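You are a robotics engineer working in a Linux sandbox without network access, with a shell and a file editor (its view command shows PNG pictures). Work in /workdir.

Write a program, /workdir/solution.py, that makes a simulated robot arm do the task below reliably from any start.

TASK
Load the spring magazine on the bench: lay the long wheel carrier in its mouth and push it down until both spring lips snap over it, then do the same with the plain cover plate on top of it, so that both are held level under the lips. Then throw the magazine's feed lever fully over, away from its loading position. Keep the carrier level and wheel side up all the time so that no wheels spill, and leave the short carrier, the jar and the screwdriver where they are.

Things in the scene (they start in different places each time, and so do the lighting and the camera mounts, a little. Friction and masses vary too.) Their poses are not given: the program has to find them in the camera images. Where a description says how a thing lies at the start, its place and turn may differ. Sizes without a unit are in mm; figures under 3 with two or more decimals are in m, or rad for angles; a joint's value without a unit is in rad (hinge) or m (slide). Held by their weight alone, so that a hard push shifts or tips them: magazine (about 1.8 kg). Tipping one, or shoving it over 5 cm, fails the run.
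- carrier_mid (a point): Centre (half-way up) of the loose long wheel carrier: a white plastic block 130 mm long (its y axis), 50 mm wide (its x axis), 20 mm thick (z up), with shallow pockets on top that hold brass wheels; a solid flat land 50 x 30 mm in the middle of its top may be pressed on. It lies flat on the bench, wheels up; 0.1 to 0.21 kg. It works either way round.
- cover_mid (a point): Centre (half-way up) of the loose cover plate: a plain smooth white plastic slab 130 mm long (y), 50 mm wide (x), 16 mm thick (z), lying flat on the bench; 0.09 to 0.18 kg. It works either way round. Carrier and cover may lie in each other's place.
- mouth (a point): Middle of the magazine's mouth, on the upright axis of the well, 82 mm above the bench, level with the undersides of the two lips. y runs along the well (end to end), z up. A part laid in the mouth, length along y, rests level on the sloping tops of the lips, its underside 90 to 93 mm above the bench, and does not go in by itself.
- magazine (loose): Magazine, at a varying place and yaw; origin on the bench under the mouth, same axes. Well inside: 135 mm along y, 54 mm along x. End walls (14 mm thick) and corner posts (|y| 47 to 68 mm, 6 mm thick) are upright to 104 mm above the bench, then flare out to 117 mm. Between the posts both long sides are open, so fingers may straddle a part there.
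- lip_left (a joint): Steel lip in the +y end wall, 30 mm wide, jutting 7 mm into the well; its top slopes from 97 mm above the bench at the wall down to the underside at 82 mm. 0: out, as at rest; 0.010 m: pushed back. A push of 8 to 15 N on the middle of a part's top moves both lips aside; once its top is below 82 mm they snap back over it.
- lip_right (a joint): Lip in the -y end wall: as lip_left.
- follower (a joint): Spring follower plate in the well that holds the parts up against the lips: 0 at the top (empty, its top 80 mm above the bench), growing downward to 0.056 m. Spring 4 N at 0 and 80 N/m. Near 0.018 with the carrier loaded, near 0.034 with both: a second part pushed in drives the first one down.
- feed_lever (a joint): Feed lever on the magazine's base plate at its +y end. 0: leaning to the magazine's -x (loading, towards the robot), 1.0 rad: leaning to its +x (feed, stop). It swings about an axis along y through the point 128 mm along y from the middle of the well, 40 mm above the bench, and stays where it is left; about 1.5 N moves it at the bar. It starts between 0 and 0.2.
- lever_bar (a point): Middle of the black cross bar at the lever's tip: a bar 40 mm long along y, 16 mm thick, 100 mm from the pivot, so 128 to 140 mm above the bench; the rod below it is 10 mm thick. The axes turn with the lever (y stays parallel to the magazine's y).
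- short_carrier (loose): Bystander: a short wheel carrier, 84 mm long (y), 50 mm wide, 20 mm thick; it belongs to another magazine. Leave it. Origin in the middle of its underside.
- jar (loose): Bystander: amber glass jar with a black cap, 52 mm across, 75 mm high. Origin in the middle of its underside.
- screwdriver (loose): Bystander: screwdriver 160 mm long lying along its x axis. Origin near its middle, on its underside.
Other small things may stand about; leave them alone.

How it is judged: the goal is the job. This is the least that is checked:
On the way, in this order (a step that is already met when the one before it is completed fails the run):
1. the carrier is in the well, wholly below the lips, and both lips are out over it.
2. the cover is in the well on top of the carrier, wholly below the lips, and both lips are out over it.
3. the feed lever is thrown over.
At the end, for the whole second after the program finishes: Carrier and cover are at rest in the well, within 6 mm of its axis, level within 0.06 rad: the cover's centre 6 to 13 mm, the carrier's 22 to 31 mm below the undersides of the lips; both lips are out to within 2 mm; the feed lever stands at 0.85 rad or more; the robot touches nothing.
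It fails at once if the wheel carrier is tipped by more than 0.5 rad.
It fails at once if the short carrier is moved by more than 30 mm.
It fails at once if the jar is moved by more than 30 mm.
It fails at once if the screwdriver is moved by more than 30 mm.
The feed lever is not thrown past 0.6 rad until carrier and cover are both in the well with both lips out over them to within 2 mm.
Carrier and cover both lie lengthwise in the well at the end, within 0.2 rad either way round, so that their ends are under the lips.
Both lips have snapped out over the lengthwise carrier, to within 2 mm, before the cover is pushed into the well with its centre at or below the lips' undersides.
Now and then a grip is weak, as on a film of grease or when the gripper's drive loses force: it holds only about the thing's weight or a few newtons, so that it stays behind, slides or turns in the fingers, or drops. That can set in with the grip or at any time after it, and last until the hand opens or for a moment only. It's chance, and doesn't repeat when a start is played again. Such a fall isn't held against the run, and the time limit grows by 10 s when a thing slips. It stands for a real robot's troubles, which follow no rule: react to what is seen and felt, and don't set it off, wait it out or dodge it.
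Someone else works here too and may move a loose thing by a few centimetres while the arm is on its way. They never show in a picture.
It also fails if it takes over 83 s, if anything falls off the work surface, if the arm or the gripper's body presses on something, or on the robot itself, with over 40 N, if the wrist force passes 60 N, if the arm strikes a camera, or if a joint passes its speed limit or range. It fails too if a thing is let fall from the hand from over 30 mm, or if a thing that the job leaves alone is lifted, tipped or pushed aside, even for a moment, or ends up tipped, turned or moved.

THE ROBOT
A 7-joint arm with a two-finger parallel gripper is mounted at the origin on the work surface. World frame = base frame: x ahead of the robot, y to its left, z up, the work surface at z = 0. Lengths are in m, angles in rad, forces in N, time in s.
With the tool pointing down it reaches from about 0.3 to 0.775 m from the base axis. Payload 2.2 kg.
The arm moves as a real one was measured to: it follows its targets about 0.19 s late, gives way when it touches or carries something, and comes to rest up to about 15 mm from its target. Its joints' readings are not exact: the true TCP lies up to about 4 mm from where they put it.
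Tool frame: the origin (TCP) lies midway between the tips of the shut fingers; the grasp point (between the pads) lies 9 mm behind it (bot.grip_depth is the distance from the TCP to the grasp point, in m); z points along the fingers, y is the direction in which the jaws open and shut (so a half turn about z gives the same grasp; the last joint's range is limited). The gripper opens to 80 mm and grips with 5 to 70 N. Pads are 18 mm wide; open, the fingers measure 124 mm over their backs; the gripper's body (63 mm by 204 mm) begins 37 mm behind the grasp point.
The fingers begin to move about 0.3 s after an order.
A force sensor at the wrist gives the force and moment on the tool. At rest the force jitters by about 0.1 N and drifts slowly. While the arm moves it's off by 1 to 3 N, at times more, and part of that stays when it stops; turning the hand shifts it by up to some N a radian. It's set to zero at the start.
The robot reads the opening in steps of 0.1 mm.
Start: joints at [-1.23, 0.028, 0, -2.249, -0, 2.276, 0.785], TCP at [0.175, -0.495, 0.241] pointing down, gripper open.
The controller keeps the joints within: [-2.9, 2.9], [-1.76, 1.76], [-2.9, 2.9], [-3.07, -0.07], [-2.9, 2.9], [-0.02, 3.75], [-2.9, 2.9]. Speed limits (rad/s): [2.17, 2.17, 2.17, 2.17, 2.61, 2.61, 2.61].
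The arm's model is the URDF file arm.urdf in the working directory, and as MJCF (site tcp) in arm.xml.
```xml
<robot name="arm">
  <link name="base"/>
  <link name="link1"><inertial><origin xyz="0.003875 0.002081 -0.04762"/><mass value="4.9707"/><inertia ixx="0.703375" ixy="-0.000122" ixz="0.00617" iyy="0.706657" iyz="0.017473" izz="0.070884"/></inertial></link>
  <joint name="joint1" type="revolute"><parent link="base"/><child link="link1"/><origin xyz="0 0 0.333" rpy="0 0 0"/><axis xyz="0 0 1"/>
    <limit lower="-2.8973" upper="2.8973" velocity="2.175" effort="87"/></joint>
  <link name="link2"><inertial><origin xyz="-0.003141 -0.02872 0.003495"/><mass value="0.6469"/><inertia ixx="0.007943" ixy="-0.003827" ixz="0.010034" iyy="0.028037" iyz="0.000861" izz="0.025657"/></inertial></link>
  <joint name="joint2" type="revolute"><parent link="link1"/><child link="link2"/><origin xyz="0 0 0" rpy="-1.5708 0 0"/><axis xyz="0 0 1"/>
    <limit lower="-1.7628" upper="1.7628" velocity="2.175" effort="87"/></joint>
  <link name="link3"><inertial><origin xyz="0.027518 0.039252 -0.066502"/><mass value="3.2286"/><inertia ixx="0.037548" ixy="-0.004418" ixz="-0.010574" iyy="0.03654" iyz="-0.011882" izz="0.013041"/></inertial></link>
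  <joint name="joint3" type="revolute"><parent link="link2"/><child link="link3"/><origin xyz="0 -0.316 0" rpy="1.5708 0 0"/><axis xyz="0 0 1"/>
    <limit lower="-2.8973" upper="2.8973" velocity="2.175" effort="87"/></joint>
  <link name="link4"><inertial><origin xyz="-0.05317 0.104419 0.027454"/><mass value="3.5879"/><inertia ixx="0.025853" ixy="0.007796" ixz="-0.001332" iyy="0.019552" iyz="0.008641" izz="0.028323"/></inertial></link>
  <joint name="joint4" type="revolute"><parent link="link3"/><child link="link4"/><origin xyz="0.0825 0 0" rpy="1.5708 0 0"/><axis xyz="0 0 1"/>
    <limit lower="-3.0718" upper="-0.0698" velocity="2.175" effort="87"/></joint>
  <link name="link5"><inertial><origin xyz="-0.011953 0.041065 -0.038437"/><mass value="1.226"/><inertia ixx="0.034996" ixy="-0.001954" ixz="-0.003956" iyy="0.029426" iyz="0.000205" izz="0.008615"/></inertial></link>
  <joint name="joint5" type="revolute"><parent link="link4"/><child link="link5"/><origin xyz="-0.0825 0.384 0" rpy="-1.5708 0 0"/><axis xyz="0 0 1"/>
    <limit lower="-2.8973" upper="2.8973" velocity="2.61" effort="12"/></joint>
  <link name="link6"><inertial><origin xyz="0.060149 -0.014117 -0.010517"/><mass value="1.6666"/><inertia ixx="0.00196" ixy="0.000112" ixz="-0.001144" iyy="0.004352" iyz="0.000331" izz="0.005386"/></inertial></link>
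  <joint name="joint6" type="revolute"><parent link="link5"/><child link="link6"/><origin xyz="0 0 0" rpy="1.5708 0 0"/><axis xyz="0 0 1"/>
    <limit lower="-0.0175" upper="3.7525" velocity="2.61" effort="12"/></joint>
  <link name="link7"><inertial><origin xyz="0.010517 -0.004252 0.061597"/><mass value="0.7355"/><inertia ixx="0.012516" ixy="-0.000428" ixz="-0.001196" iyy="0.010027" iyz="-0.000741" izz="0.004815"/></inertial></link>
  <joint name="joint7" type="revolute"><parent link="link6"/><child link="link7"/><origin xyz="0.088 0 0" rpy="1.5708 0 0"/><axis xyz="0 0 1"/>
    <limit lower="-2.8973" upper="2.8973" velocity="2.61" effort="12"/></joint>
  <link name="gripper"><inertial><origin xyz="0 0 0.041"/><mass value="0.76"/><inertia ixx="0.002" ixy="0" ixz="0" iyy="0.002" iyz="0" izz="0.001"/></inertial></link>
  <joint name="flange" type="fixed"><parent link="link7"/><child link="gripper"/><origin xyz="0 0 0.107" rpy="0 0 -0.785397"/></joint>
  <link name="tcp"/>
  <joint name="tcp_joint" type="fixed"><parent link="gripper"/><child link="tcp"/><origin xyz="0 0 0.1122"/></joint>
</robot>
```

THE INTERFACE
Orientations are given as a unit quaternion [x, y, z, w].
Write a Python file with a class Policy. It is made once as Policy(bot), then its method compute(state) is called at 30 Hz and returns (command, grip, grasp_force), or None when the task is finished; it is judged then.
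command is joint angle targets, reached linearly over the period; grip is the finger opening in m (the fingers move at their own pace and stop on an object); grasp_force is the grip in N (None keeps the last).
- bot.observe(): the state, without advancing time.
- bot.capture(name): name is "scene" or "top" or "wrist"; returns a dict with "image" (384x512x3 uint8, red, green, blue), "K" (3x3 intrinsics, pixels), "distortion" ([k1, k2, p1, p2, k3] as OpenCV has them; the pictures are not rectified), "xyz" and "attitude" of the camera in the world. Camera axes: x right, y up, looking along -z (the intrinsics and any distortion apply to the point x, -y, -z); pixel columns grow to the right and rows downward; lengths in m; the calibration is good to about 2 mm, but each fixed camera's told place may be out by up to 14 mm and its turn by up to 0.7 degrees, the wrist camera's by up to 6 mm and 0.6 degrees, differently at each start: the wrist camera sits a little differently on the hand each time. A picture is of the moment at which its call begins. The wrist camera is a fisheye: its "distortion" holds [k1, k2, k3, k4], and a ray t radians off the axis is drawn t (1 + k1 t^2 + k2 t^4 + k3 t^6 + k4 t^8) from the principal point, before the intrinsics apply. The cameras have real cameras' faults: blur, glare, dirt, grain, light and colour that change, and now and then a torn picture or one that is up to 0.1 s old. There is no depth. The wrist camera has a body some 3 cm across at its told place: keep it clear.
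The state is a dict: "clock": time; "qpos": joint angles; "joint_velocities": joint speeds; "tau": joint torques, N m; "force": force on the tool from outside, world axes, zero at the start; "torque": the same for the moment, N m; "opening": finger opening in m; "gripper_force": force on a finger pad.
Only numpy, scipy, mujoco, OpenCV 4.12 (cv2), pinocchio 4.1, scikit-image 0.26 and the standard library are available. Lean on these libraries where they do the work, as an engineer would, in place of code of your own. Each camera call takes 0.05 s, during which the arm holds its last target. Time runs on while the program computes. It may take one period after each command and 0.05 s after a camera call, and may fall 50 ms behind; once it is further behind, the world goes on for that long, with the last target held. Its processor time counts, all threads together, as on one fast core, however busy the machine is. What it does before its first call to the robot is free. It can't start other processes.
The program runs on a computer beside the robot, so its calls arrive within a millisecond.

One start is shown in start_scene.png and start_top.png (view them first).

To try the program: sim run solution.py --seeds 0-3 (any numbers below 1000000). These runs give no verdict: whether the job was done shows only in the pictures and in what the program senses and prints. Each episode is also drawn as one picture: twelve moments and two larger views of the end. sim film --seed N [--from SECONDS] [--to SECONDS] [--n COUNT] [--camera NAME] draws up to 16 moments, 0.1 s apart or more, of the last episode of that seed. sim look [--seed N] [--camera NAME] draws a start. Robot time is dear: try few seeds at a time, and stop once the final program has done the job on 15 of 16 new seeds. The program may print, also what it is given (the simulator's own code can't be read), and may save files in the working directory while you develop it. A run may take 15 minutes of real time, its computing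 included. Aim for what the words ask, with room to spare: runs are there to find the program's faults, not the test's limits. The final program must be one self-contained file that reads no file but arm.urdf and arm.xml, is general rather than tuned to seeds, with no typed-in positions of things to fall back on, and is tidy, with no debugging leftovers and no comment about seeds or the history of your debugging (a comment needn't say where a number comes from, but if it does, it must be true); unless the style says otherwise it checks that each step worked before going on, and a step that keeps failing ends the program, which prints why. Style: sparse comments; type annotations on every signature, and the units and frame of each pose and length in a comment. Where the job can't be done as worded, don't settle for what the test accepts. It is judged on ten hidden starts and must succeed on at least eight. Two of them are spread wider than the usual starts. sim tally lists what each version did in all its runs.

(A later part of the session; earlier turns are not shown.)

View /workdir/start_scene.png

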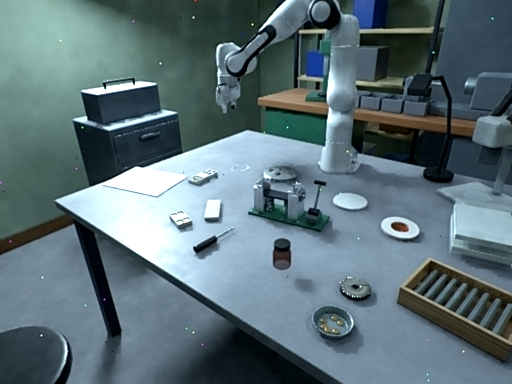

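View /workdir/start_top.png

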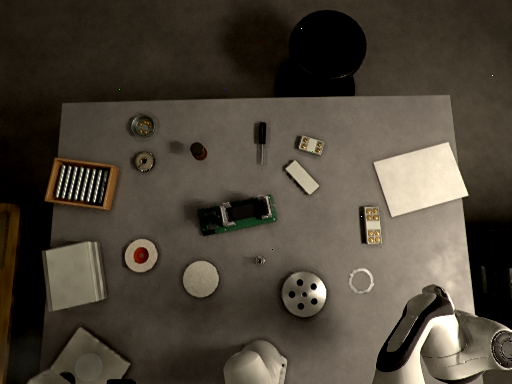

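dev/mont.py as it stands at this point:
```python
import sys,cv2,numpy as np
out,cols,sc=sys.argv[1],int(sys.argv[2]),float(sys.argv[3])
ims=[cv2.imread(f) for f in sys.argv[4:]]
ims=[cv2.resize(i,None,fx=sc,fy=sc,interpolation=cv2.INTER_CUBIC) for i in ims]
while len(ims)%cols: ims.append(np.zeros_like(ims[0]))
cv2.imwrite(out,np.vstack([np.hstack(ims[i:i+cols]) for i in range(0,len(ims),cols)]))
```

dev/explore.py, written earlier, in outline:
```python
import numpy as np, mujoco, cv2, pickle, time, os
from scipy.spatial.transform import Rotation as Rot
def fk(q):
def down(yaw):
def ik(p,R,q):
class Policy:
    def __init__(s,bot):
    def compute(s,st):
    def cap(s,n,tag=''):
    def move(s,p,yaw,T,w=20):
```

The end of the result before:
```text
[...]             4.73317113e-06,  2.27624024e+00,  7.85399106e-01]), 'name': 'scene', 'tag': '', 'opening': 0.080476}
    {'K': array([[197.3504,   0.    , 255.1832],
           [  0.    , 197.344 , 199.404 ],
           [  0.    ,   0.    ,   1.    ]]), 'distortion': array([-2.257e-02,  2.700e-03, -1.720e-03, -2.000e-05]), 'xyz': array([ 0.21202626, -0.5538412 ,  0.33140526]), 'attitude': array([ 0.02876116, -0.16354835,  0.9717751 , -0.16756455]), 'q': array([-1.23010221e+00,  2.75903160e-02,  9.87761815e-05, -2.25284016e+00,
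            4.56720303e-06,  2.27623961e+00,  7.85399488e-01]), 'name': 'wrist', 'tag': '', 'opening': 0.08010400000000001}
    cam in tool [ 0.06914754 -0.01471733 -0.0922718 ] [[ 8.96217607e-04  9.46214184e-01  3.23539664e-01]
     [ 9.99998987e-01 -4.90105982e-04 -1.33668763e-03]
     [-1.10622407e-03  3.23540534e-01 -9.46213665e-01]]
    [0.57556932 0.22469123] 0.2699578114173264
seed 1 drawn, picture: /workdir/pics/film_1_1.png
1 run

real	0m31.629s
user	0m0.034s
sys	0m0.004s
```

```bash
cd /workdir; cat > dev/dump.py <<'E'
import sys,pickle,cv2,numpy as np
log,pics=pickle.load(open(sys.argv[1],'rb'))
fs=[]
for i,c in enumerate(pics):
    cv2.imwrite(f'dev/p{i}.png',c['image'][...,::-1]); print(i,c['name'],c['tag'],np.round(c['xyz'],3))
E
python3 dev/dump.py data/ex_*.pkl; python3 dev/mont.py dev/m.png 3 1.3 dev/p{7,8,9,10,13,16,19,22,25,28,31,35}.png
```

View /workdir/dev/m.png

```text
0 top  [ 0.355 -0.031  1.247]
1 top  [ 0.355 -0.031  1.247]
2 top  [ 0.355 -0.031  1.247]
3 scene  [1.349 0.614 0.589]
4 scene  [1.349 0.614 0.589]
5 wrist  [ 0.212 -0.554  0.331]
6 wrist  [ 0.212 -0.554  0.331]
7 wrist parts [ 0.515 -0.337  0.339]
8 wrist parts [ 0.535 -0.356  0.228]
9 wrist parts [ 0.537 -0.213  0.306]
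10 wrist mag [0.605 0.159 0.338]
11 top mag [ 0.355 -0.031  1.247]
12 scene mag [1.349 0.614 0.589]
13 wrist mag [0.585 0.226 0.29 ]
14 top mag [ 0.355 -0.031  1.247]
15 scene mag [1.349 0.614 0.589]
16 wrist mag [0.606 0.16  0.271]
17 top mag [ 0.355 -0.031  1.247]
18 scene mag [1.349 0.614 0.589]
19 wrist mag [0.605 0.16  0.231]
20 top mag [ 0.355 -0.031  1.247]
21 scene mag [1.349 0.614 0.589]
22 wrist mag [0.501 0.266 0.285]
23 top mag [ 0.355 -0.031  1.247]
24 scene mag [1.349 0.614 0.589]
25 wrist mag [0.517 0.257 0.285]
26 top mag [ 0.355 -0.031  1.247]
27 scene mag [1.349 0.614 0.589]
28 wrist mag [0.552 0.24  0.309]
29 top mag [ 0.355 -0.031  1.247]
30 scene mag [1.349 0.614 0.589]
31 wrist mag [0.537 0.284 0.292]
32 top mag [ 0.355 -0.031  1.247]
33 scene mag [1.349 0.614 0.589]
34 wrist grip [0.537 0.284 0.292]
35 wrist grip [0.537 0.284 0.292]
```

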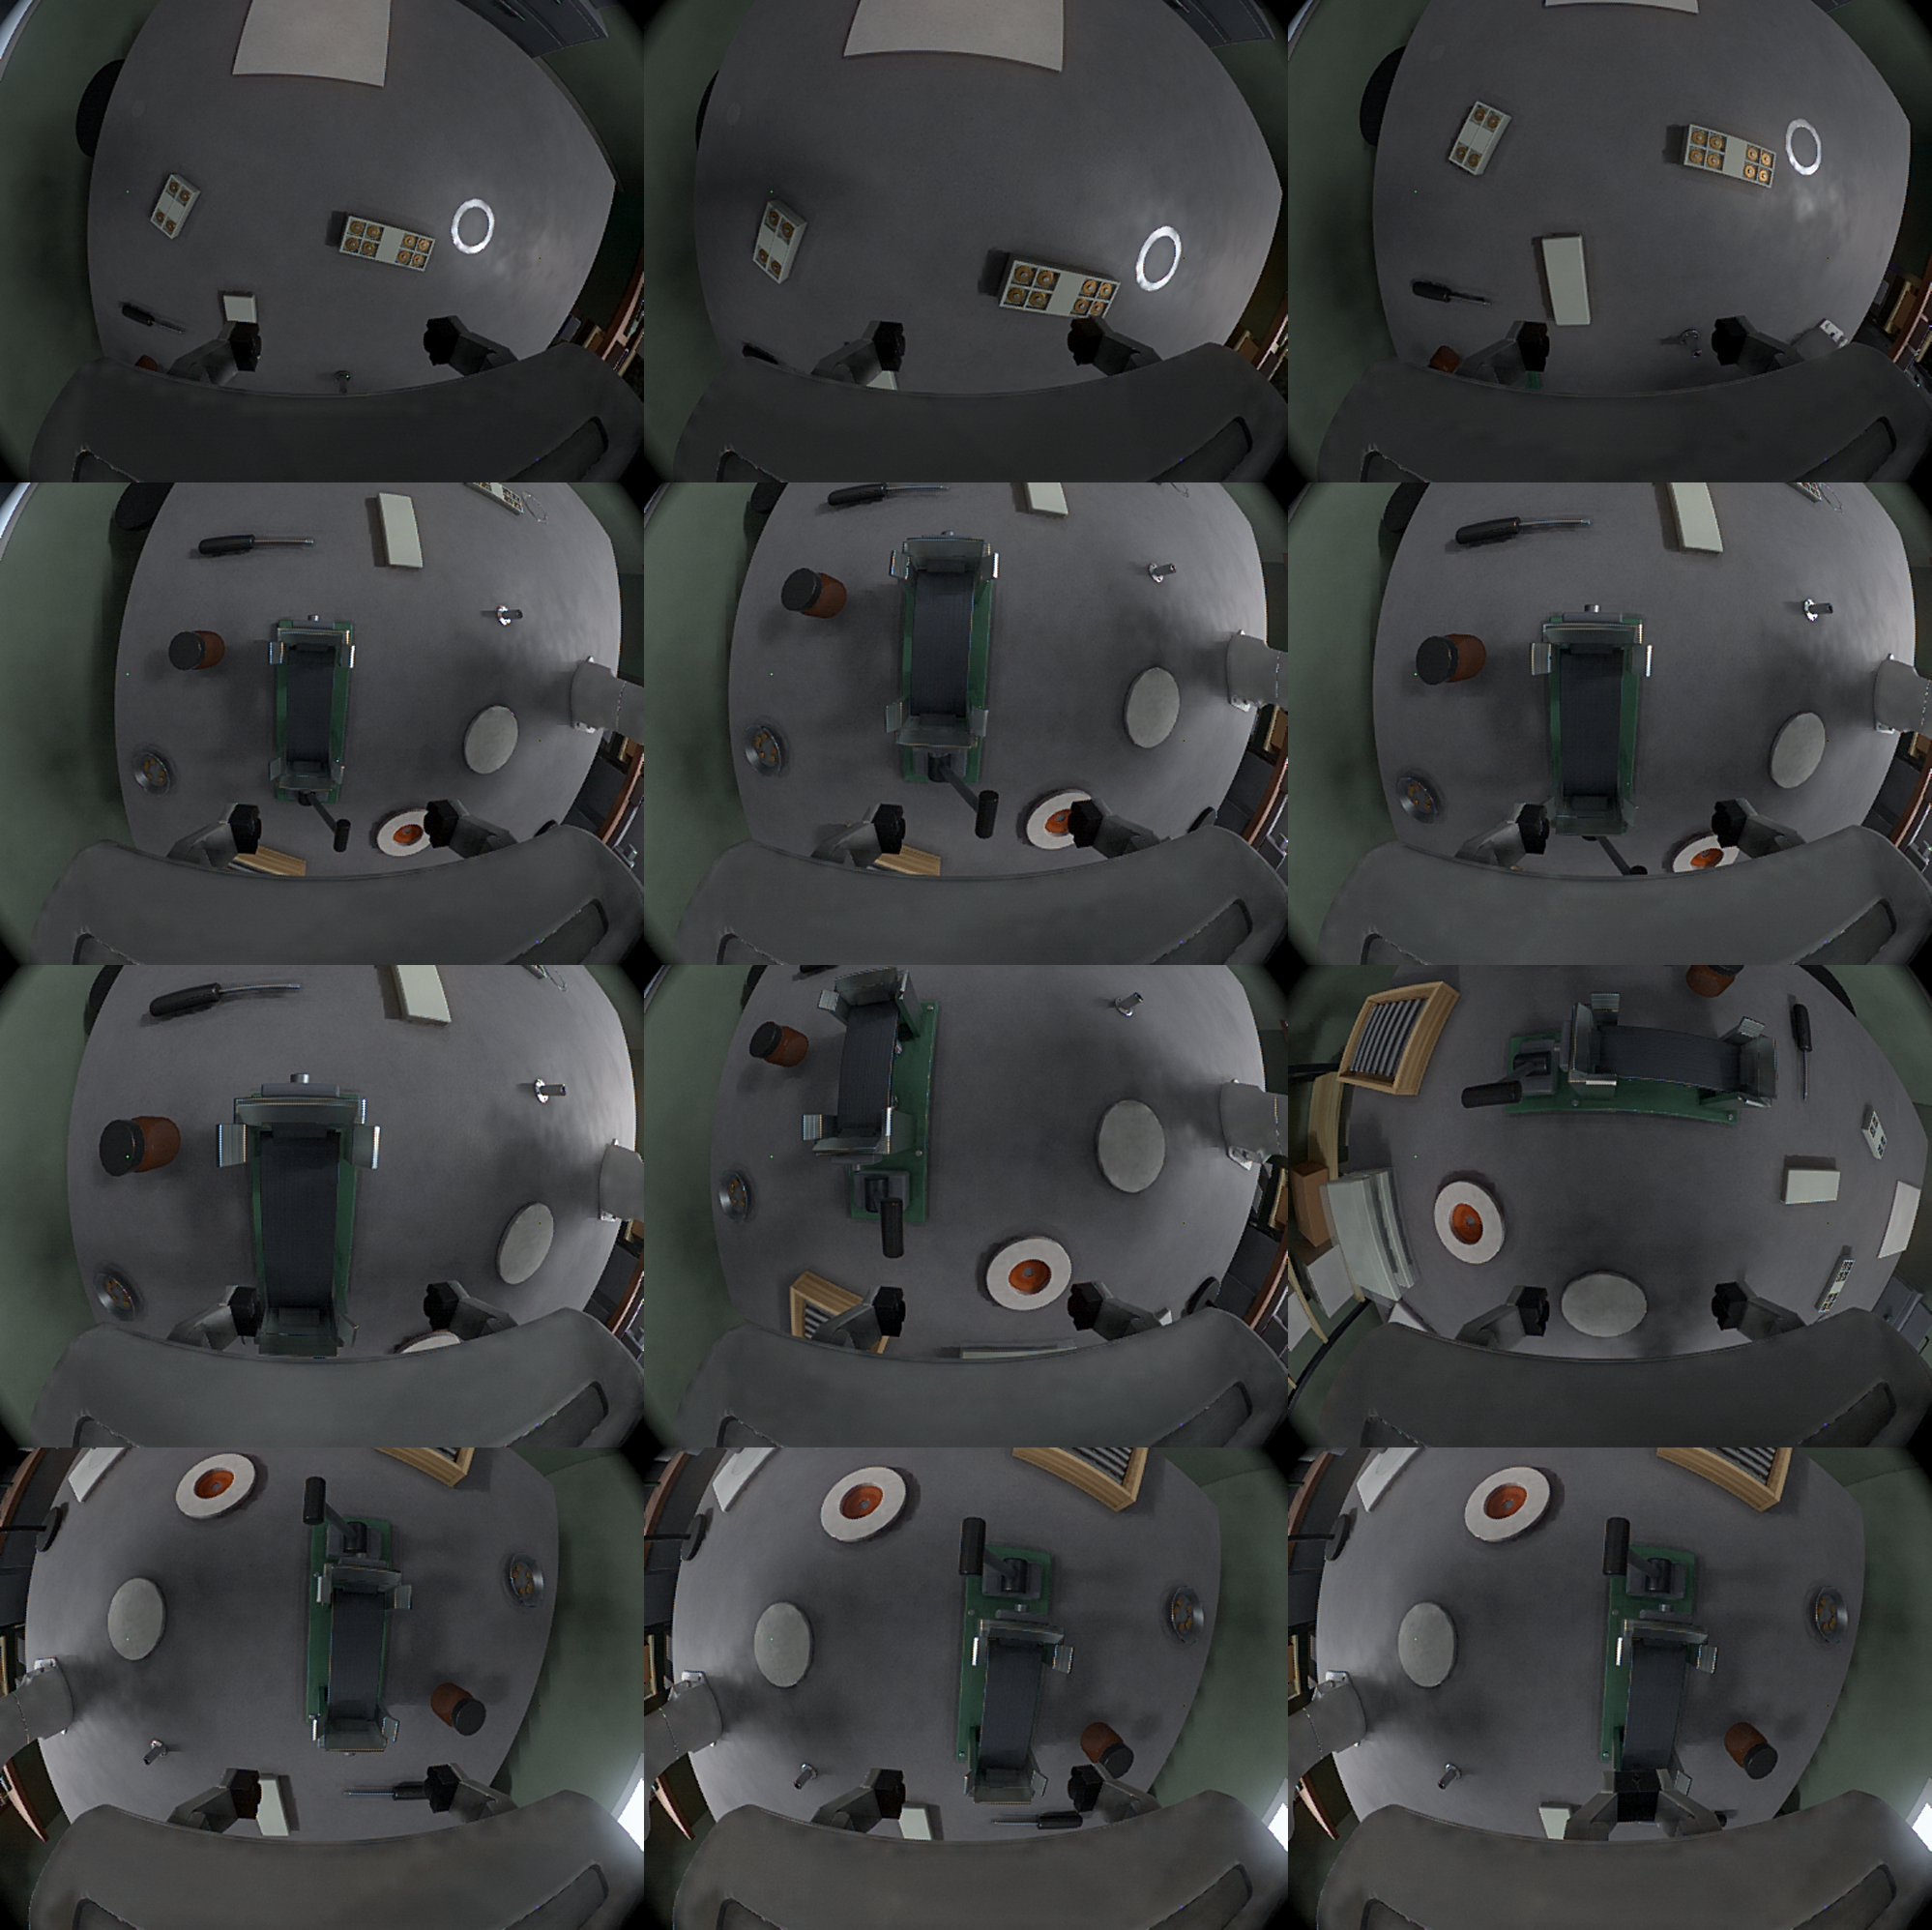

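```bash
cd /workdir; cat > dev/lib.py <<'E'
import sys,pickle,cv2,numpy as np,glob
from scipy.spatial.transform import Rotation as Rot
sys.path.insert(0,'/workdir/dev')
from explore import fk
def proj(c,P,xyz=None,R=None):
    R=Rot.from_quat(c['attitude']).as_matrix() if R is None else R
    X=(P-(c['xyz'] if xyz is None else xyz))@R*[1,-1,-1]; K=c['K']; k=c['distortion']
    if len(k)==4:
        r=np.hypot(X[...,0],X[...,1]); t=np.arctan2(r,X[...,2]); t2=t*t
        s=t*(1+t2*(k[0]+t2*(k[1]+t2*(k[2]+t2*k[3]))))/np.maximum(r,1e-9); x,y=X[...,0]*s,X[...,1]*s
    else:
        x,y=X[...,0]/X[...,2],X[...,1]/X[...,2]; r2=x*x+y*y; s=1+r2*(k[0]+r2*(k[1]+r2*k[4]))
        x,y=x*s+2*k[2]*x*y+k[3]*(r2+2*x*x),y*s+k[2]*(r2+2*y*y)+2*k[3]*x*y
    return np.stack([K[0,0]*x+K[0,2],K[1,1]*y+K[1,2]],-1)
def ortho(c,pose,z,xr,yr,res):
    x,y=np.meshgrid(np.arange(*xr,res),np.arange(yr[1],yr[0],-res)); cs,sn=np.cos(pose[2]),np.sin(pose[2])
    P=np.stack([pose[0]+cs*x-sn*y,pose[1]+sn*x+cs*y,np.full_like(x,z)],-1)
    uv=proj(c,P).astype(np.float32)
    return cv2.remap(c['image'],uv[...,0],uv[...,1],cv2.INTER_CUBIC)
def gam(i,g=0.6): return (255*(i/255.)**g).astype(np.uint8)
E
cat > dev/a1.py <<'E'
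from lib import *
np.set_printoptions(precision=2,suppress=True,linewidth=200)
log,pics=pickle.load(open(glob.glob('data/ex_*')[0],'rb'))
for st,q in log[::8]:
    p,R=fk(st['qpos']); pc,Rc=fk(q)
    print('%.2f'%st['clock'],pc,(p-pc)*1e3,Rot.from_matrix(R@Rc.T).as_rotvec()*1e3,(st['qpos']-q)*1e3,st['force'],'%.4f'%st['opening'])
for c in pics:
    if c['name']=='wrist':
        p,R=fk(c['q']); Rc=Rot.from_quat(c['attitude']).as_matrix(); print(R.T@(c['xyz']-p)*1e3,Rot.from_matrix(R.T@Rc).as_rotvec()*1e3)
ims=[]
for i in (10,13,16,19,22,25,28,31):
    ims.append(cv2.resize(gam(pics[i]['image'][0:320,100:400]) if i!=25 else gam(pics[i]['image'][0:320,140:440]),None,fx=3,fy=3,interpolation=cv2.INTER_CUBIC))
cv2.imwrite('dev/m.png',np.vstack([np.hstack(ims[1:4:2]),np.hstack(ims[4:6])])[...,::-1])
E
python3 dev/a1.py
```

View /workdir/dev/m.png

```text
0.00 [ 0.18 -0.49  0.24] [0. 0. 0.] [0. 0. 0.] [0. 0. 0. 0. 0. 0. 0.] [0. 0. 0.] 0.0805
0.62 [ 0.18 -0.49  0.24] [-0.35  0.63 -0.8 ] [ 4.03  1.41 -0.  ] [-0.19  1.25 -0.05  0.35  0.02 -3.36 -0.25] [0.04 0.14 0.08] 0.0800
0.88 [ 0.19 -0.49  0.24] [-11.07  -6.66  -1.37] [ 4.52  1.6  -0.92] [-18.43  11.    -5.9   11.09   0.14  -4.89 -23.5 ] [-0.32  0.15 -0.02] 0.0800
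1.15 [ 0.22 -0.46  0.24] [-36.81 -26.73  -4.92] [9.51 3.5  2.98] [-78.7   39.21  -7.45  37.14  -0.19  -8.07 -89.01] [-2.18 -1.1  -1.35] 0.0800
1.42 [ 0.29 -0.41  0.24] [-53.62 -43.6   -8.66] [14.81  7.3   4.45] [-132.28   47.61   -2.12   37.59   -0.85   -6.5  -138.28] [ 0.79 -0.64 -0.24] 0.0800
1.68 [ 0.37 -0.36  0.25] [-57.43 -46.55  -7.61] [9.62 7.33 7.22] [-152.35    9.34    7.92   -7.51   -0.34    4.76 -151.42] [-0.48 -0.15  0.34] 0.0800
1.95 [ 0.43 -0.31  0.25] [-52.11 -32.14  -6.38] [ 2.96  3.37 10.04] [-126.78  -43.79   15.99  -72.12    0.79   23.85 -121.31] [ 2.25  1.72 -1.1 ] 0.0800
2.22 [ 0.47 -0.29  0.25] [-33.07 -13.45  -1.91] [ -6.8  -11.12  12.74] [-78.63 -60.04  24.14 -85.89   0.78  38.86 -67.71] [ 1.92  1.03 -1.28] 0.0800
2.48 [ 0.48 -0.28  0.25] [-10.66   1.38  -3.35] [ -4.35 -11.11  13.8 ] [-33.61 -28.41  25.66 -49.75   0.32  33.07 -22.02] [ 1.21  0.7  -0.58] 0.0800
2.75 [ 0.48 -0.28  0.25] [-3.29  3.02 -4.27] [-3.16 -8.87 11.73] [-17.09 -10.73  18.58 -28.6    0.18  27.1  -10.43] [0.08 0.11 0.36] 0.0800
3.02 [ 0.48 -0.28  0.25] [-3.77  1.48 -3.92] [-3.26 -8.53  8.93] [-17.02 -10.1   15.7  -26.7    0.18  25.58 -10.42] [-0.06  0.3  -0.11] 0.0800
3.33 [ 0.48 -0.28  0.25] [-3.83  1.54 -3.62] [-3.22 -8.47  8.93] [-17.64 -10.69  16.36 -26.62   0.09  24.86 -10.33] [-0.02  0.26 -0.06] 0.0800
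3.60 [ 0.48 -0.28  0.23] [-8.17  5.72 17.98] [-2.1  -6.62  8.79] [-16.03 -55.95  17.29 -25.29  -0.06 -23.91  -7.56] [ 0.09  0.25 -0.27] 0.0800
3.87 [ 0.49 -0.29  0.17] [-16.7   13.11  46.3 ] [7.25 8.26 6.29] [ -10.32 -125.75   15.    -38.43   -0.19  -98.13   -1.62] [-0.62  0.23 -0.21] 0.0800
4.13 [ 0.5  -0.3   0.14] [-14.62  11.73  25.44] [11.24 13.67  1.92] [ -6.52 -85.8   10.6  -47.29  -0.14 -56.02   1.92] [ 0.46  0.81 -0.12] 0.0800
4.40 [ 0.5  -0.3   0.14] [-8.46  6.83 -4.05] [14.93 19.65 -0.33] [ -6.13  -9.14   8.29 -21.01  -0.05 -12.67   2.09] [-0.07  0.35  0.04] 0.0800
4.67 [ 0.5  -0.3   0.14] [-5.22  4.86 -3.24] [12.25 15.11 -0.39] [ -6.13  -3.56   8.25 -10.87  -0.06 -11.96   2.09] [ 0.31 -0.27 -0.18] 0.0800
4.93 [ 0.5  -0.3   0.14] [-4.85  4.64 -2.88] [11.78 14.32 -0.39] [ -6.13  -3.56   8.25  -9.94  -0.06 -11.97   2.08] [-0.07  0.28  0.02] 0.0800
5.25 [ 0.5  -0.29  0.15] [-4.85 -6.82 -8.99] [11.83 14.26  7.32] [-21.39  22.04   6.46  11.02   0.84  -7.31 -23.26] [-0.11  0.2  -0.12] 0.0800
5.52 [ 0.5  -0.24  0.17] [  0.5  -45.72 -30.99] [ 9.08  9.97 32.83] [ -73.47  116.16    1.84   82.56    2.09   20.38 -106.31] [-0.31 -0.9   0.57] 0.0800
5.78 [ 0.5  -0.18  0.2 ] [ 10.49 -54.15 -37.53] [ 3.41  0.78 42.44] [ -86.72  145.11    1.95   91.16    1.38   51.74 -128.48] [ 0.71  0.81 -1.49] 0.0800
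6.05 [ 0.5  -0.15  0.22] [ 11.02 -22.81 -18.22] [ 1.28 -1.67 30.86] [-43.17  76.47   8.33  46.96   0.4   30.64 -66.09] [ 0.92 -0.61  1.91] 0.0800
6.32 [ 0.5  -0.15  0.22] [ 6.12 -0.42 -4.41] [-0.27 -4.29 15.54] [ -9.04  21.48  11.41  13.74   0.15  11.92 -13.31] [-0.37  0.65 -0.21] 0.0800
6.58 [ 0.5  -0.15  0.22] [ 3.58 -0.5  -5.65] [ 0.64 -0.77 11.65] [ -8.78  18.71   9.67   7.35   0.15  11.91 -10.9 ] [0.05 0.09 0.07] 0.0800
6.85 [ 0.5  -0.15  0.22] [ 3.45 -0.54 -5.76] [ 0.7  -0.52 11.29] [ -8.78  18.71   9.51   7.09   0.15  11.91 -10.69] [0.28 0.2  0.05] 0.0800
7.17 [ 0.5  -0.13  0.22] [  0.27 -16.34  -7.02] [ 0.71 -0.53 10.58] [-35.09  24.13   5.    10.33   0.44  14.11 -40.99] [ 0.09  0.1  -0.01] 0.0800
7.43 [ 0.52 -0.06  0.23] [ -9.45 -71.71 -12.84] [ 0.79 -0.41  6.4 ] [-130.72   30.77   -7.58    1.62    1.08   29.35 -145.45] [-0.06 -1.79  0.49] 0.0800
7.70 [0.54 0.06 0.24] [ -17.39 -101.15  -17.37] [ 1.74 -1.95 10.07] [-193.52  -26.07    4.57  -85.61    2.91   61.34 -200.86] [-0.63 -2.34  0.28] 0.0800
7.97 [0.56 0.17 0.25] [-24.13 -83.31  -7.77] [  4.98 -12.17  15.44] [-155.43 -111.61   20.73 -177.03    3.71   78.17 -152.2 ] [0.97 2.14 0.99] 0.0800
8.23 [0.57 0.22 0.25] [-19.82 -34.43  -2.5 ] [ 10.43 -11.76  17.01] [ -73.68  -89.57   30.15 -137.61    1.68   62.34  -61.9 ] [-0.75  2.3  -0.91] 0.0800
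8.50 [0.58 0.22 0.25] [-8.92 -0.5  -4.5 ] [ 8.57 -5.45 14.34] [-18.13 -23.05  22.46 -47.83   0.58  32.88 -11.05] [ 0.3   0.93 -0.27] 0.0800
8.77 [0.58 0.22 0.25] [-4.08 -2.12 -4.89] [ 5.77 -3.73  7.78] [-14.7  -10.19  13.73 -29.64   0.58  24.97  -9.56] [ 0.18 -0.13  0.08] 0.0800
9.03 [0.58 0.22 0.25] [-3.7  -2.49 -4.37] [ 5.59 -3.83  7.03] [-14.7  -10.2   12.95 -28.21   0.58  23.57  -9.56] [0.03 0.03 0.01] 0.0800
9.45 [0.57 0.23 0.25] [-2.1  -8.32 -0.04] [ 5.56 -3.76  7.08] [-24.   -17.09  12.49 -26.34   0.75  14.73 -19.43] [-0.18  0.16  0.15] 0.0800
9.72 [0.57 0.26 0.23] [  1.96 -28.89  15.84] [2.82 3.6  8.06] [-55.09 -45.76  10.51 -22.9    1.64 -25.18 -53.95] [ 0.55 -0.85  0.9 ] 0.0800
9.98 [0.56 0.29 0.2 ] [ -2.7  -27.68  15.77] [-4.57 20.68  9.64] [-49.88 -51.58  11.31 -28.46   1.54 -43.85 -49.6 ] [ 0.41  0.81 -0.64] 0.0800
10.25 [0.56 0.29 0.2 ] [-9.27 -7.3  -0.55] [-6.92 24.64 11.59] [-17.39 -18.89  13.61 -24.6    0.52 -19.41 -16.45] [0.23 0.62 0.38] 0.0800
10.52 [0.56 0.29 0.2 ] [-8.44 -4.18 -3.13] [-6.91 23.66  9.96] [-12.24  -9.71  12.34 -18.08   0.51 -15.85 -10.91] [ 0.35 -0.47  0.05] 0.0800
10.78 [0.56 0.29 0.2 ] [-7.48 -4.48 -2.36] [-6.44 21.91  8.89] [-12.24  -9.71  11.21 -16.3    0.51 -15.85 -10.91] [ 0.11  0.31 -0.11] 0.0800
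11.20 [0.56 0.29 0.2 ] [-8.14 -2.08 -1.65] [-6.45 21.91  8.9 ] [ -9.85  -9.27  12.81 -13.6   -0.24 -18.12  -6.56] [ 0.24  0.12 -0.02] 0.0800
11.47 [0.56 0.27 0.19] [-12.67  17.28   4.94] [-8.56 21.21  2.79] [ 24.7   -6.38   9.41   9.97  -1.67 -39.12  31.82] [ 0.41  0.27 -0.41] 0.0800
11.73 [0.57 0.24 0.18] [-11.87  26.     7.89] [-11.7   20.32 -10.48] [ 47.72  -2.08  -1.22  25.55  -1.95 -51.01  58.34] [ 0.24 -0.51  0.38] 0.0800
12.00 [0.58 0.22 0.18] [-5.22  5.17  1.43] [-11.66  22.18 -14.73] [ 15.98   1.31  -4.82  12.51  -0.79 -36.16  26.71] [ 1.34 -1.43 -0.7 ] 0.0800
12.27 [0.58 0.22 0.18] [-3.3  -2.53 -0.82] [-11.34  22.3  -14.77] [  3.49   1.96  -5.15   6.91  -0.59 -29.86  13.82] [ 0.04  0.44 -0.08] 0.0800
12.53 [0.58 0.22 0.18] [-3.23 -2.51 -0.79] [-11.23  22.01 -14.67] [  3.49   1.96  -5.16   6.9   -0.6  -29.55  13.73] [-0.06  0.2   0.14] 0.0800
12.95 [0.58 0.22 0.18] [-3.23 -2.5  -0.44] [-11.21  21.99 -14.67] [  4.15   1.42  -5.86   7.08  -0.23 -30.25  13.49] [-0.11  0.4   0.41] 0.0800
13.22 [0.58 0.22 0.17] [-3.34 -2.54  9.08] [-10.96  21.33 -14.66] [  4.59 -14.33  -6.32  10.43  -0.02 -48.63  13.34] [ 0.51 -0.01  0.88] 0.0800
13.48 [0.58 0.22 0.15] [-3.97 -2.81 17.2 ] [-10.6   20.18 -14.63] [  4.63 -31.07  -6.37   8.07   0.01 -61.82  13.33] [-0.78 -0.63  0.49] 0.0800
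13.75 [0.58 0.22 0.14] [-4.24 -2.96  7.15] [-11.46  21.8  -14.55] [  4.63 -15.11  -6.38   3.78   0.01 -43.38  13.32] [ 0.96 -0.31  0.27] 0.0800
14.02 [0.58 0.22 0.14] [-4.02 -2.89 -1.62] [-11.97  22.81 -14.51] [  4.63   1.16  -6.38   3.64   0.   -28.11  13.33] [ 0.1  -0.07 -0.42] 0.0800
14.28 [0.58 0.22 0.14] [-3.85 -2.82 -1.61] [-11.66  22.06 -14.51] [  4.63   1.26  -6.37   3.64   0.01 -27.2   13.32] [0.04 0.22 0.21] 0.0800
14.55 [0.58 0.22 0.14] [-3.82 -2.83 -1.61] [-11.64  22.   -14.5 ] [  4.6    1.3   -6.38   3.69   0.01 -27.13  13.28] [-0.01  0.17  0.1 ] 0.0800
14.97 [0.57 0.23 0.15] [  5.47 -11.23  -6.66] [-11.53  22.05 -14.23] [-11.94  23.99  -8.24  25.16   1.29 -25.92  -6.17] [ 0.03 -0.2   0.23] 0.0800
15.23 [0.53 0.26 0.16] [ 31.86 -29.66 -23.15] [-8.74 23.32  0.74] [-63.13  92.74  -3.76  83.61   2.77 -15.74 -69.48] [ 0.13 -0.44 -1.16] 0.0800
15.50 [0.49 0.3  0.19] [ 42.08 -28.75 -28.53] [-3.53 14.59  8.25] [-80.28 112.35   2.12  89.12   2.64   8.61 -88.65] [ 0.9   0.36 -0.44] 0.0800
15.77 [0.47 0.32 0.2 ] [ 25.58 -10.54 -17.81] [ 2.64  1.62 12.19] [-46.3   69.45   6.04  48.58   1.49  20.89 -53.81] [-0.22  1.72 -2.26] 0.0800
16.03 [0.46 0.33 0.2 ] [ 5.82  3.07 -6.85] [ 3.52 -0.56 12.27] [-11.4   27.1    9.58  18.04   0.45  11.51 -14.67] [-0.81  0.15  0.31] 0.0800
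16.30 [0.46 0.33 0.2 ] [ 3.4   2.37 -6.81] [ 2.17  1.02 10.65] [ -9.25  21.72   8.88  10.85   0.45  11.25 -11.57] [0.09 0.35 0.03] 0.0800
16.57 [0.46 0.33 0.2 ] [ 3.23  2.18 -7.04] [ 1.83  1.47 10.56] [ -9.25  21.71   8.78  10.28   0.45  11.25 -11.58] [0.   0.02 0.06] 0.0800
16.98 [0.46 0.33 0.2 ] [ 3.34  3.08 -7.05] [ 1.81  1.49 -2.89] [-8.82 23.3   9.55 12.55  0.23 10.56  3.21] [ 0.06 -0.04  0.17] 0.0800
17.25 [0.46 0.32 0.2 ] [ 3.81 10.77 -7.64] [   0.76    2.73 -112.18] [  4.57  37.4    6.86  31.29   0.86   4.43 122.81] [-0.03  0.34 -0.44] 0.0800
17.52 [0.46 0.3  0.2 ] [ 4.25 21.22 -8.61] [  -4.44    6.75 -241.9 ] [ 27.03  57.58   0.16  58.04   1.16  -8.44 268.21] [ 0.97  1.14 -0.37] 0.0800
17.78 [0.46 0.27 0.2 ] [ 5.42 25.31 -8.06] [ -11.24   13.39 -327.81] [ 32.77  67.82   1.42  74.55   0.38 -24.12 361.69] [ 0.18  0.38 -0.2 ] 0.0800
18.05 [0.46 0.25 0.2 ] [ 5.04 23.24 -6.95] [ -18.06   21.56 -330.81] [ 33.19  65.44   0.39  74.97   0.01 -37.53 364.4 ] [1.25 1.8  0.18] 0.0800
18.32 [0.45 0.23 0.2 ] [ 4.01 16.86 -6.07] [ -17.32   23.89 -249.45] [ 25.56  53.22  -0.11  59.74  -0.11 -35.96 275.  ] [ 1.78  2.02 -0.63] 0.0800
18.58 [0.45 0.22 0.2 ] [ 2.2   8.32 -5.6 ] [ -14.34   24.03 -123.17] [ 13.99  37.01  -1.21  38.57  -0.05 -29.52 136.  ] [-0.49  1.2  -0.23] 0.0800
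18.85 [0.45 0.22 0.2 ] [ 0.57  2.78 -5.16] [-12.28  23.5  -31.69] [  6.54  25.29  -2.06  23.97  -0.   -25.19  36.17] [0.64 1.48 0.34] 0.0800
19.12 [0.45 0.22 0.2 ] [ 0.06  2.35 -5.17] [-11.86  23.21 -14.49] [  6.22  23.43  -2.06  21.39   0.   -24.03  18.65] [ 0.19  0.82 -0.17] 0.0800
19.38 [0.45 0.22 0.2 ] [ 0.06  2.35 -5.18] [-11.82  23.16 -12.85] [  6.22  23.43  -2.07  21.34  -0.01 -23.91  17.02] [0.37 0.82 0.03] 0.0800
19.80 [0.45 0.22 0.2 ] [-1.11  2.73 -5.35] [-11.96  23.07 -25.89] [  7.83  21.41  -1.96  18.19  -0.02 -22.77  31.77] [0.52 0.67 0.08] 0.0800
20.07 [0.46 0.22 0.2 ] [-11.25   5.53  -6.85] [ -12.54   21.8  -116.63] [ 20.02   2.85  -0.59 -10.85  -0.14 -11.43 136.17] [-0.86  0.86  0.45] 0.0800
20.33 [0.49 0.21 0.21] [-27.34   7.13  -6.53] [  -8.2    12.79 -241.85] [ 35.8  -39.78  -1.66 -68.99  -0.09  14.05 276.05] [-0.22  0.46 -0.17] 0.0800
20.60 [0.52 0.2  0.21] [-34.98   8.3   -3.18] [   5.53   -9.05 -327.25] [  42.87  -76.54   -4.5  -116.78    0.48   50.79  365.33] [-1.46 -0.05 -0.85] 0.0800
20.87 [0.55 0.19 0.21] [-34.22   7.28  -4.11] [   8.17  -14.74 -330.6 ] [  39.29  -80.26   -7.09 -129.79    1.42   66.3   362.03] [-1.56 -0.82 -0.38] 0.0800
21.13 [0.58 0.18 0.22] [-25.99   4.38  -3.67] [   6.68  -14.99 -249.89] [  28.93  -65.46   -8.68 -109.84    2.24   60.75  269.03] [-0.96  2.48 -0.81] 0.0800
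21.40 [0.59 0.18 0.22] [-13.95   1.09  -3.03] [   4.65  -13.95 -124.1 ] [ 14.18 -38.5   -5.94 -69.22   1.36  45.41 131.76] [-1.46 -0.05  0.52] 0.0800
21.67 [0.59 0.18 0.22] [-5.33  0.   -2.91] [  3.32 -12.52 -32.29] [  5.72 -16.3   -3.23 -35.76   0.35  32.39  34.7 ] [-0.5   1.15  0.42] 0.0800
21.93 [0.59 0.18 0.22] [-4.    0.39 -2.89] [  2.97 -11.81 -14.95] [  5.69 -12.18  -3.24 -29.38   0.35  29.36  17.33] [-0.7   1.29 -0.02] 0.0800
22.20 [0.59 0.18 0.22] [-3.96  0.4  -2.78] [  2.95 -11.76 -13.31] [  5.69 -12.19  -3.23 -29.08   0.35  29.    15.69] [-0.77  1.1   0.24] 0.0800
22.62 [0.59 0.18 0.22] [-3.19 -2.4  -1.63] [  2.93 -11.73 -13.15] [  1.19 -13.92  -3.47 -28.4    0.43  26.55  10.76] [-0.67  1.25  0.14] 0.0800
22.88 [0.58 0.2  0.21] [  1.16 -19.26   4.57] [  2.73  -9.4  -10.65] [-25.81 -24.18  -4.93 -25.62   1.72  11.23 -20.93] [-0.45  0.94  0.35] 0.0800
23.15 [0.58 0.22 0.2 ] [ -0.19 -22.8    5.75] [0.36 2.91 5.72] [-35.28 -28.46   0.07 -25.79   1.78  -5.31 -42.04] [-0.54  0.49 -0.38] 0.0800
23.42 [0.58 0.22 0.2 ] [-6.41 -7.86  0.29] [-3.64 13.99 10.16] [-12.09 -17.54   3.75 -22.29   0.44  -9.64 -18.96] [-0.93  1.96 -0.09] 0.0800
23.68 [0.58 0.22 0.2 ] [-7.2  -3.97 -1.32] [-4.31 15.54 10.23] [ -5.68 -12.62   3.75 -19.03   0.43  -9.65 -12.61] [-0.76  1.53  0.02] 0.0800
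23.95 [0.58 0.22 0.2 ] [-6.9  -3.86 -0.98] [-4.03 14.82 10.15] [ -5.67 -12.62   3.75 -18.26   0.43  -9.65 -12.54] [-0.51  1.47  0.11] 0.0800
24.37 [0.58 0.22 0.2 ] [-6.9  -3.86 -0.98] [-4.03 14.82 10.13] [ -5.68 -12.62   3.75 -18.26   0.43  -9.65 -12.52] [-0.49  1.21  0.04] 0.0800
24.63 [0.58 0.22 0.2 ] [-6.9  -3.86 -0.98] [-4.04 14.82 10.13] [ -5.67 -12.62   3.75 -18.26   0.43  -9.65 -12.52] [-0.6   1.22  0.1 ] 0.0766
24.90 [0.58 0.22 0.2 ] [-6.9  -3.86 -0.98] [-4.03 14.82 10.12] [ -5.68 -12.62   3.75 -18.26   0.43  -9.65 -12.52] [-0.68  1.22 -0.11] 0.0522
25.17 [0.58 0.22 0.2 ] [-6.9  -3.86 -0.98] [-4.03 14.81 10.13] [ -5.68 -12.63   3.75 -18.26   0.43  -9.65 -12.52] [-0.63  1.11  0.08] 0.0500
25.48 [0.58 0.22 0.2 ] [-6.9  -3.86 -0.98] [-4.03 14.82 10.13] [ -5.68 -12.62   3.75 -18.26   0.43  -9.65 -12.52] [-0.59  1.05 -0.03] 0.0500
25.75 [0.58 0.22 0.2 ] [-6.9  -3.86 -0.98] [-4.03 14.81 10.13] [ -5.68 -12.62   3.75 -18.26   0.43  -9.64 -12.52] [-0.58  1.23  0.04] 0.0408
26.02 [0.58 0.22 0.2 ] [-6.9  -3.86 -0.98] [-4.03 14.82 10.13] [ -5.68 -12.63   3.75 -18.27   0.44  -9.65 -12.52] [-0.64  1.24 -0.05] 0.0144
26.28 [0.58 0.22 0.2 ] [-6.9  -3.86 -0.98] [-4.03 14.82 10.13] [ -5.68 -12.62   3.75 -18.26   0.44  -9.64 -12.52] [-0.6   1.18  0.06] 0.0005
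[ 69.15 -14.72 -92.27] [2043.23 2041.77  338.27]
[ 69.15 -14.71 -92.27] [2043.22 2041.77  338.28]
[ 69.15 -14.72 -92.27] [2043.23 2041.77  338.28]
[ 69.15 -14.72 -92.27] [2043.22 2041.77  338.28]
[ 69.15 -14.72 -92.27] [2043.23 2041.78  338.28]
[ 69.15 -14.72 -92.27] [2043.22 2041.79  338.28]
[ 69.15 -14.72 -92.27] [2043.22 2041.79  338.28]
[ 69.14 -14.72 -92.27] [2043.24 2041.77  338.28]
[ 69.15 -14.72 -92.27] [2043.23 2041.78  338.28]
[ 69.15 -14.72 -92.27] [2043.22 2041.79  338.28]
[ 69.15 -14.71 -92.27] [2043.22 2041.78  338.27]
[ 69.14 -14.72 -92.26] [2043.22 2041.78  338.31]
[ 69.15 -14.72 -92.27] [2043.23 2041.76  338.29]
[ 69.15 -14.72 -92.27] [2043.23 2041.75  338.28]
[ 69.14 -14.72 -92.27] [2043.23 2041.77  338.3 ]
```

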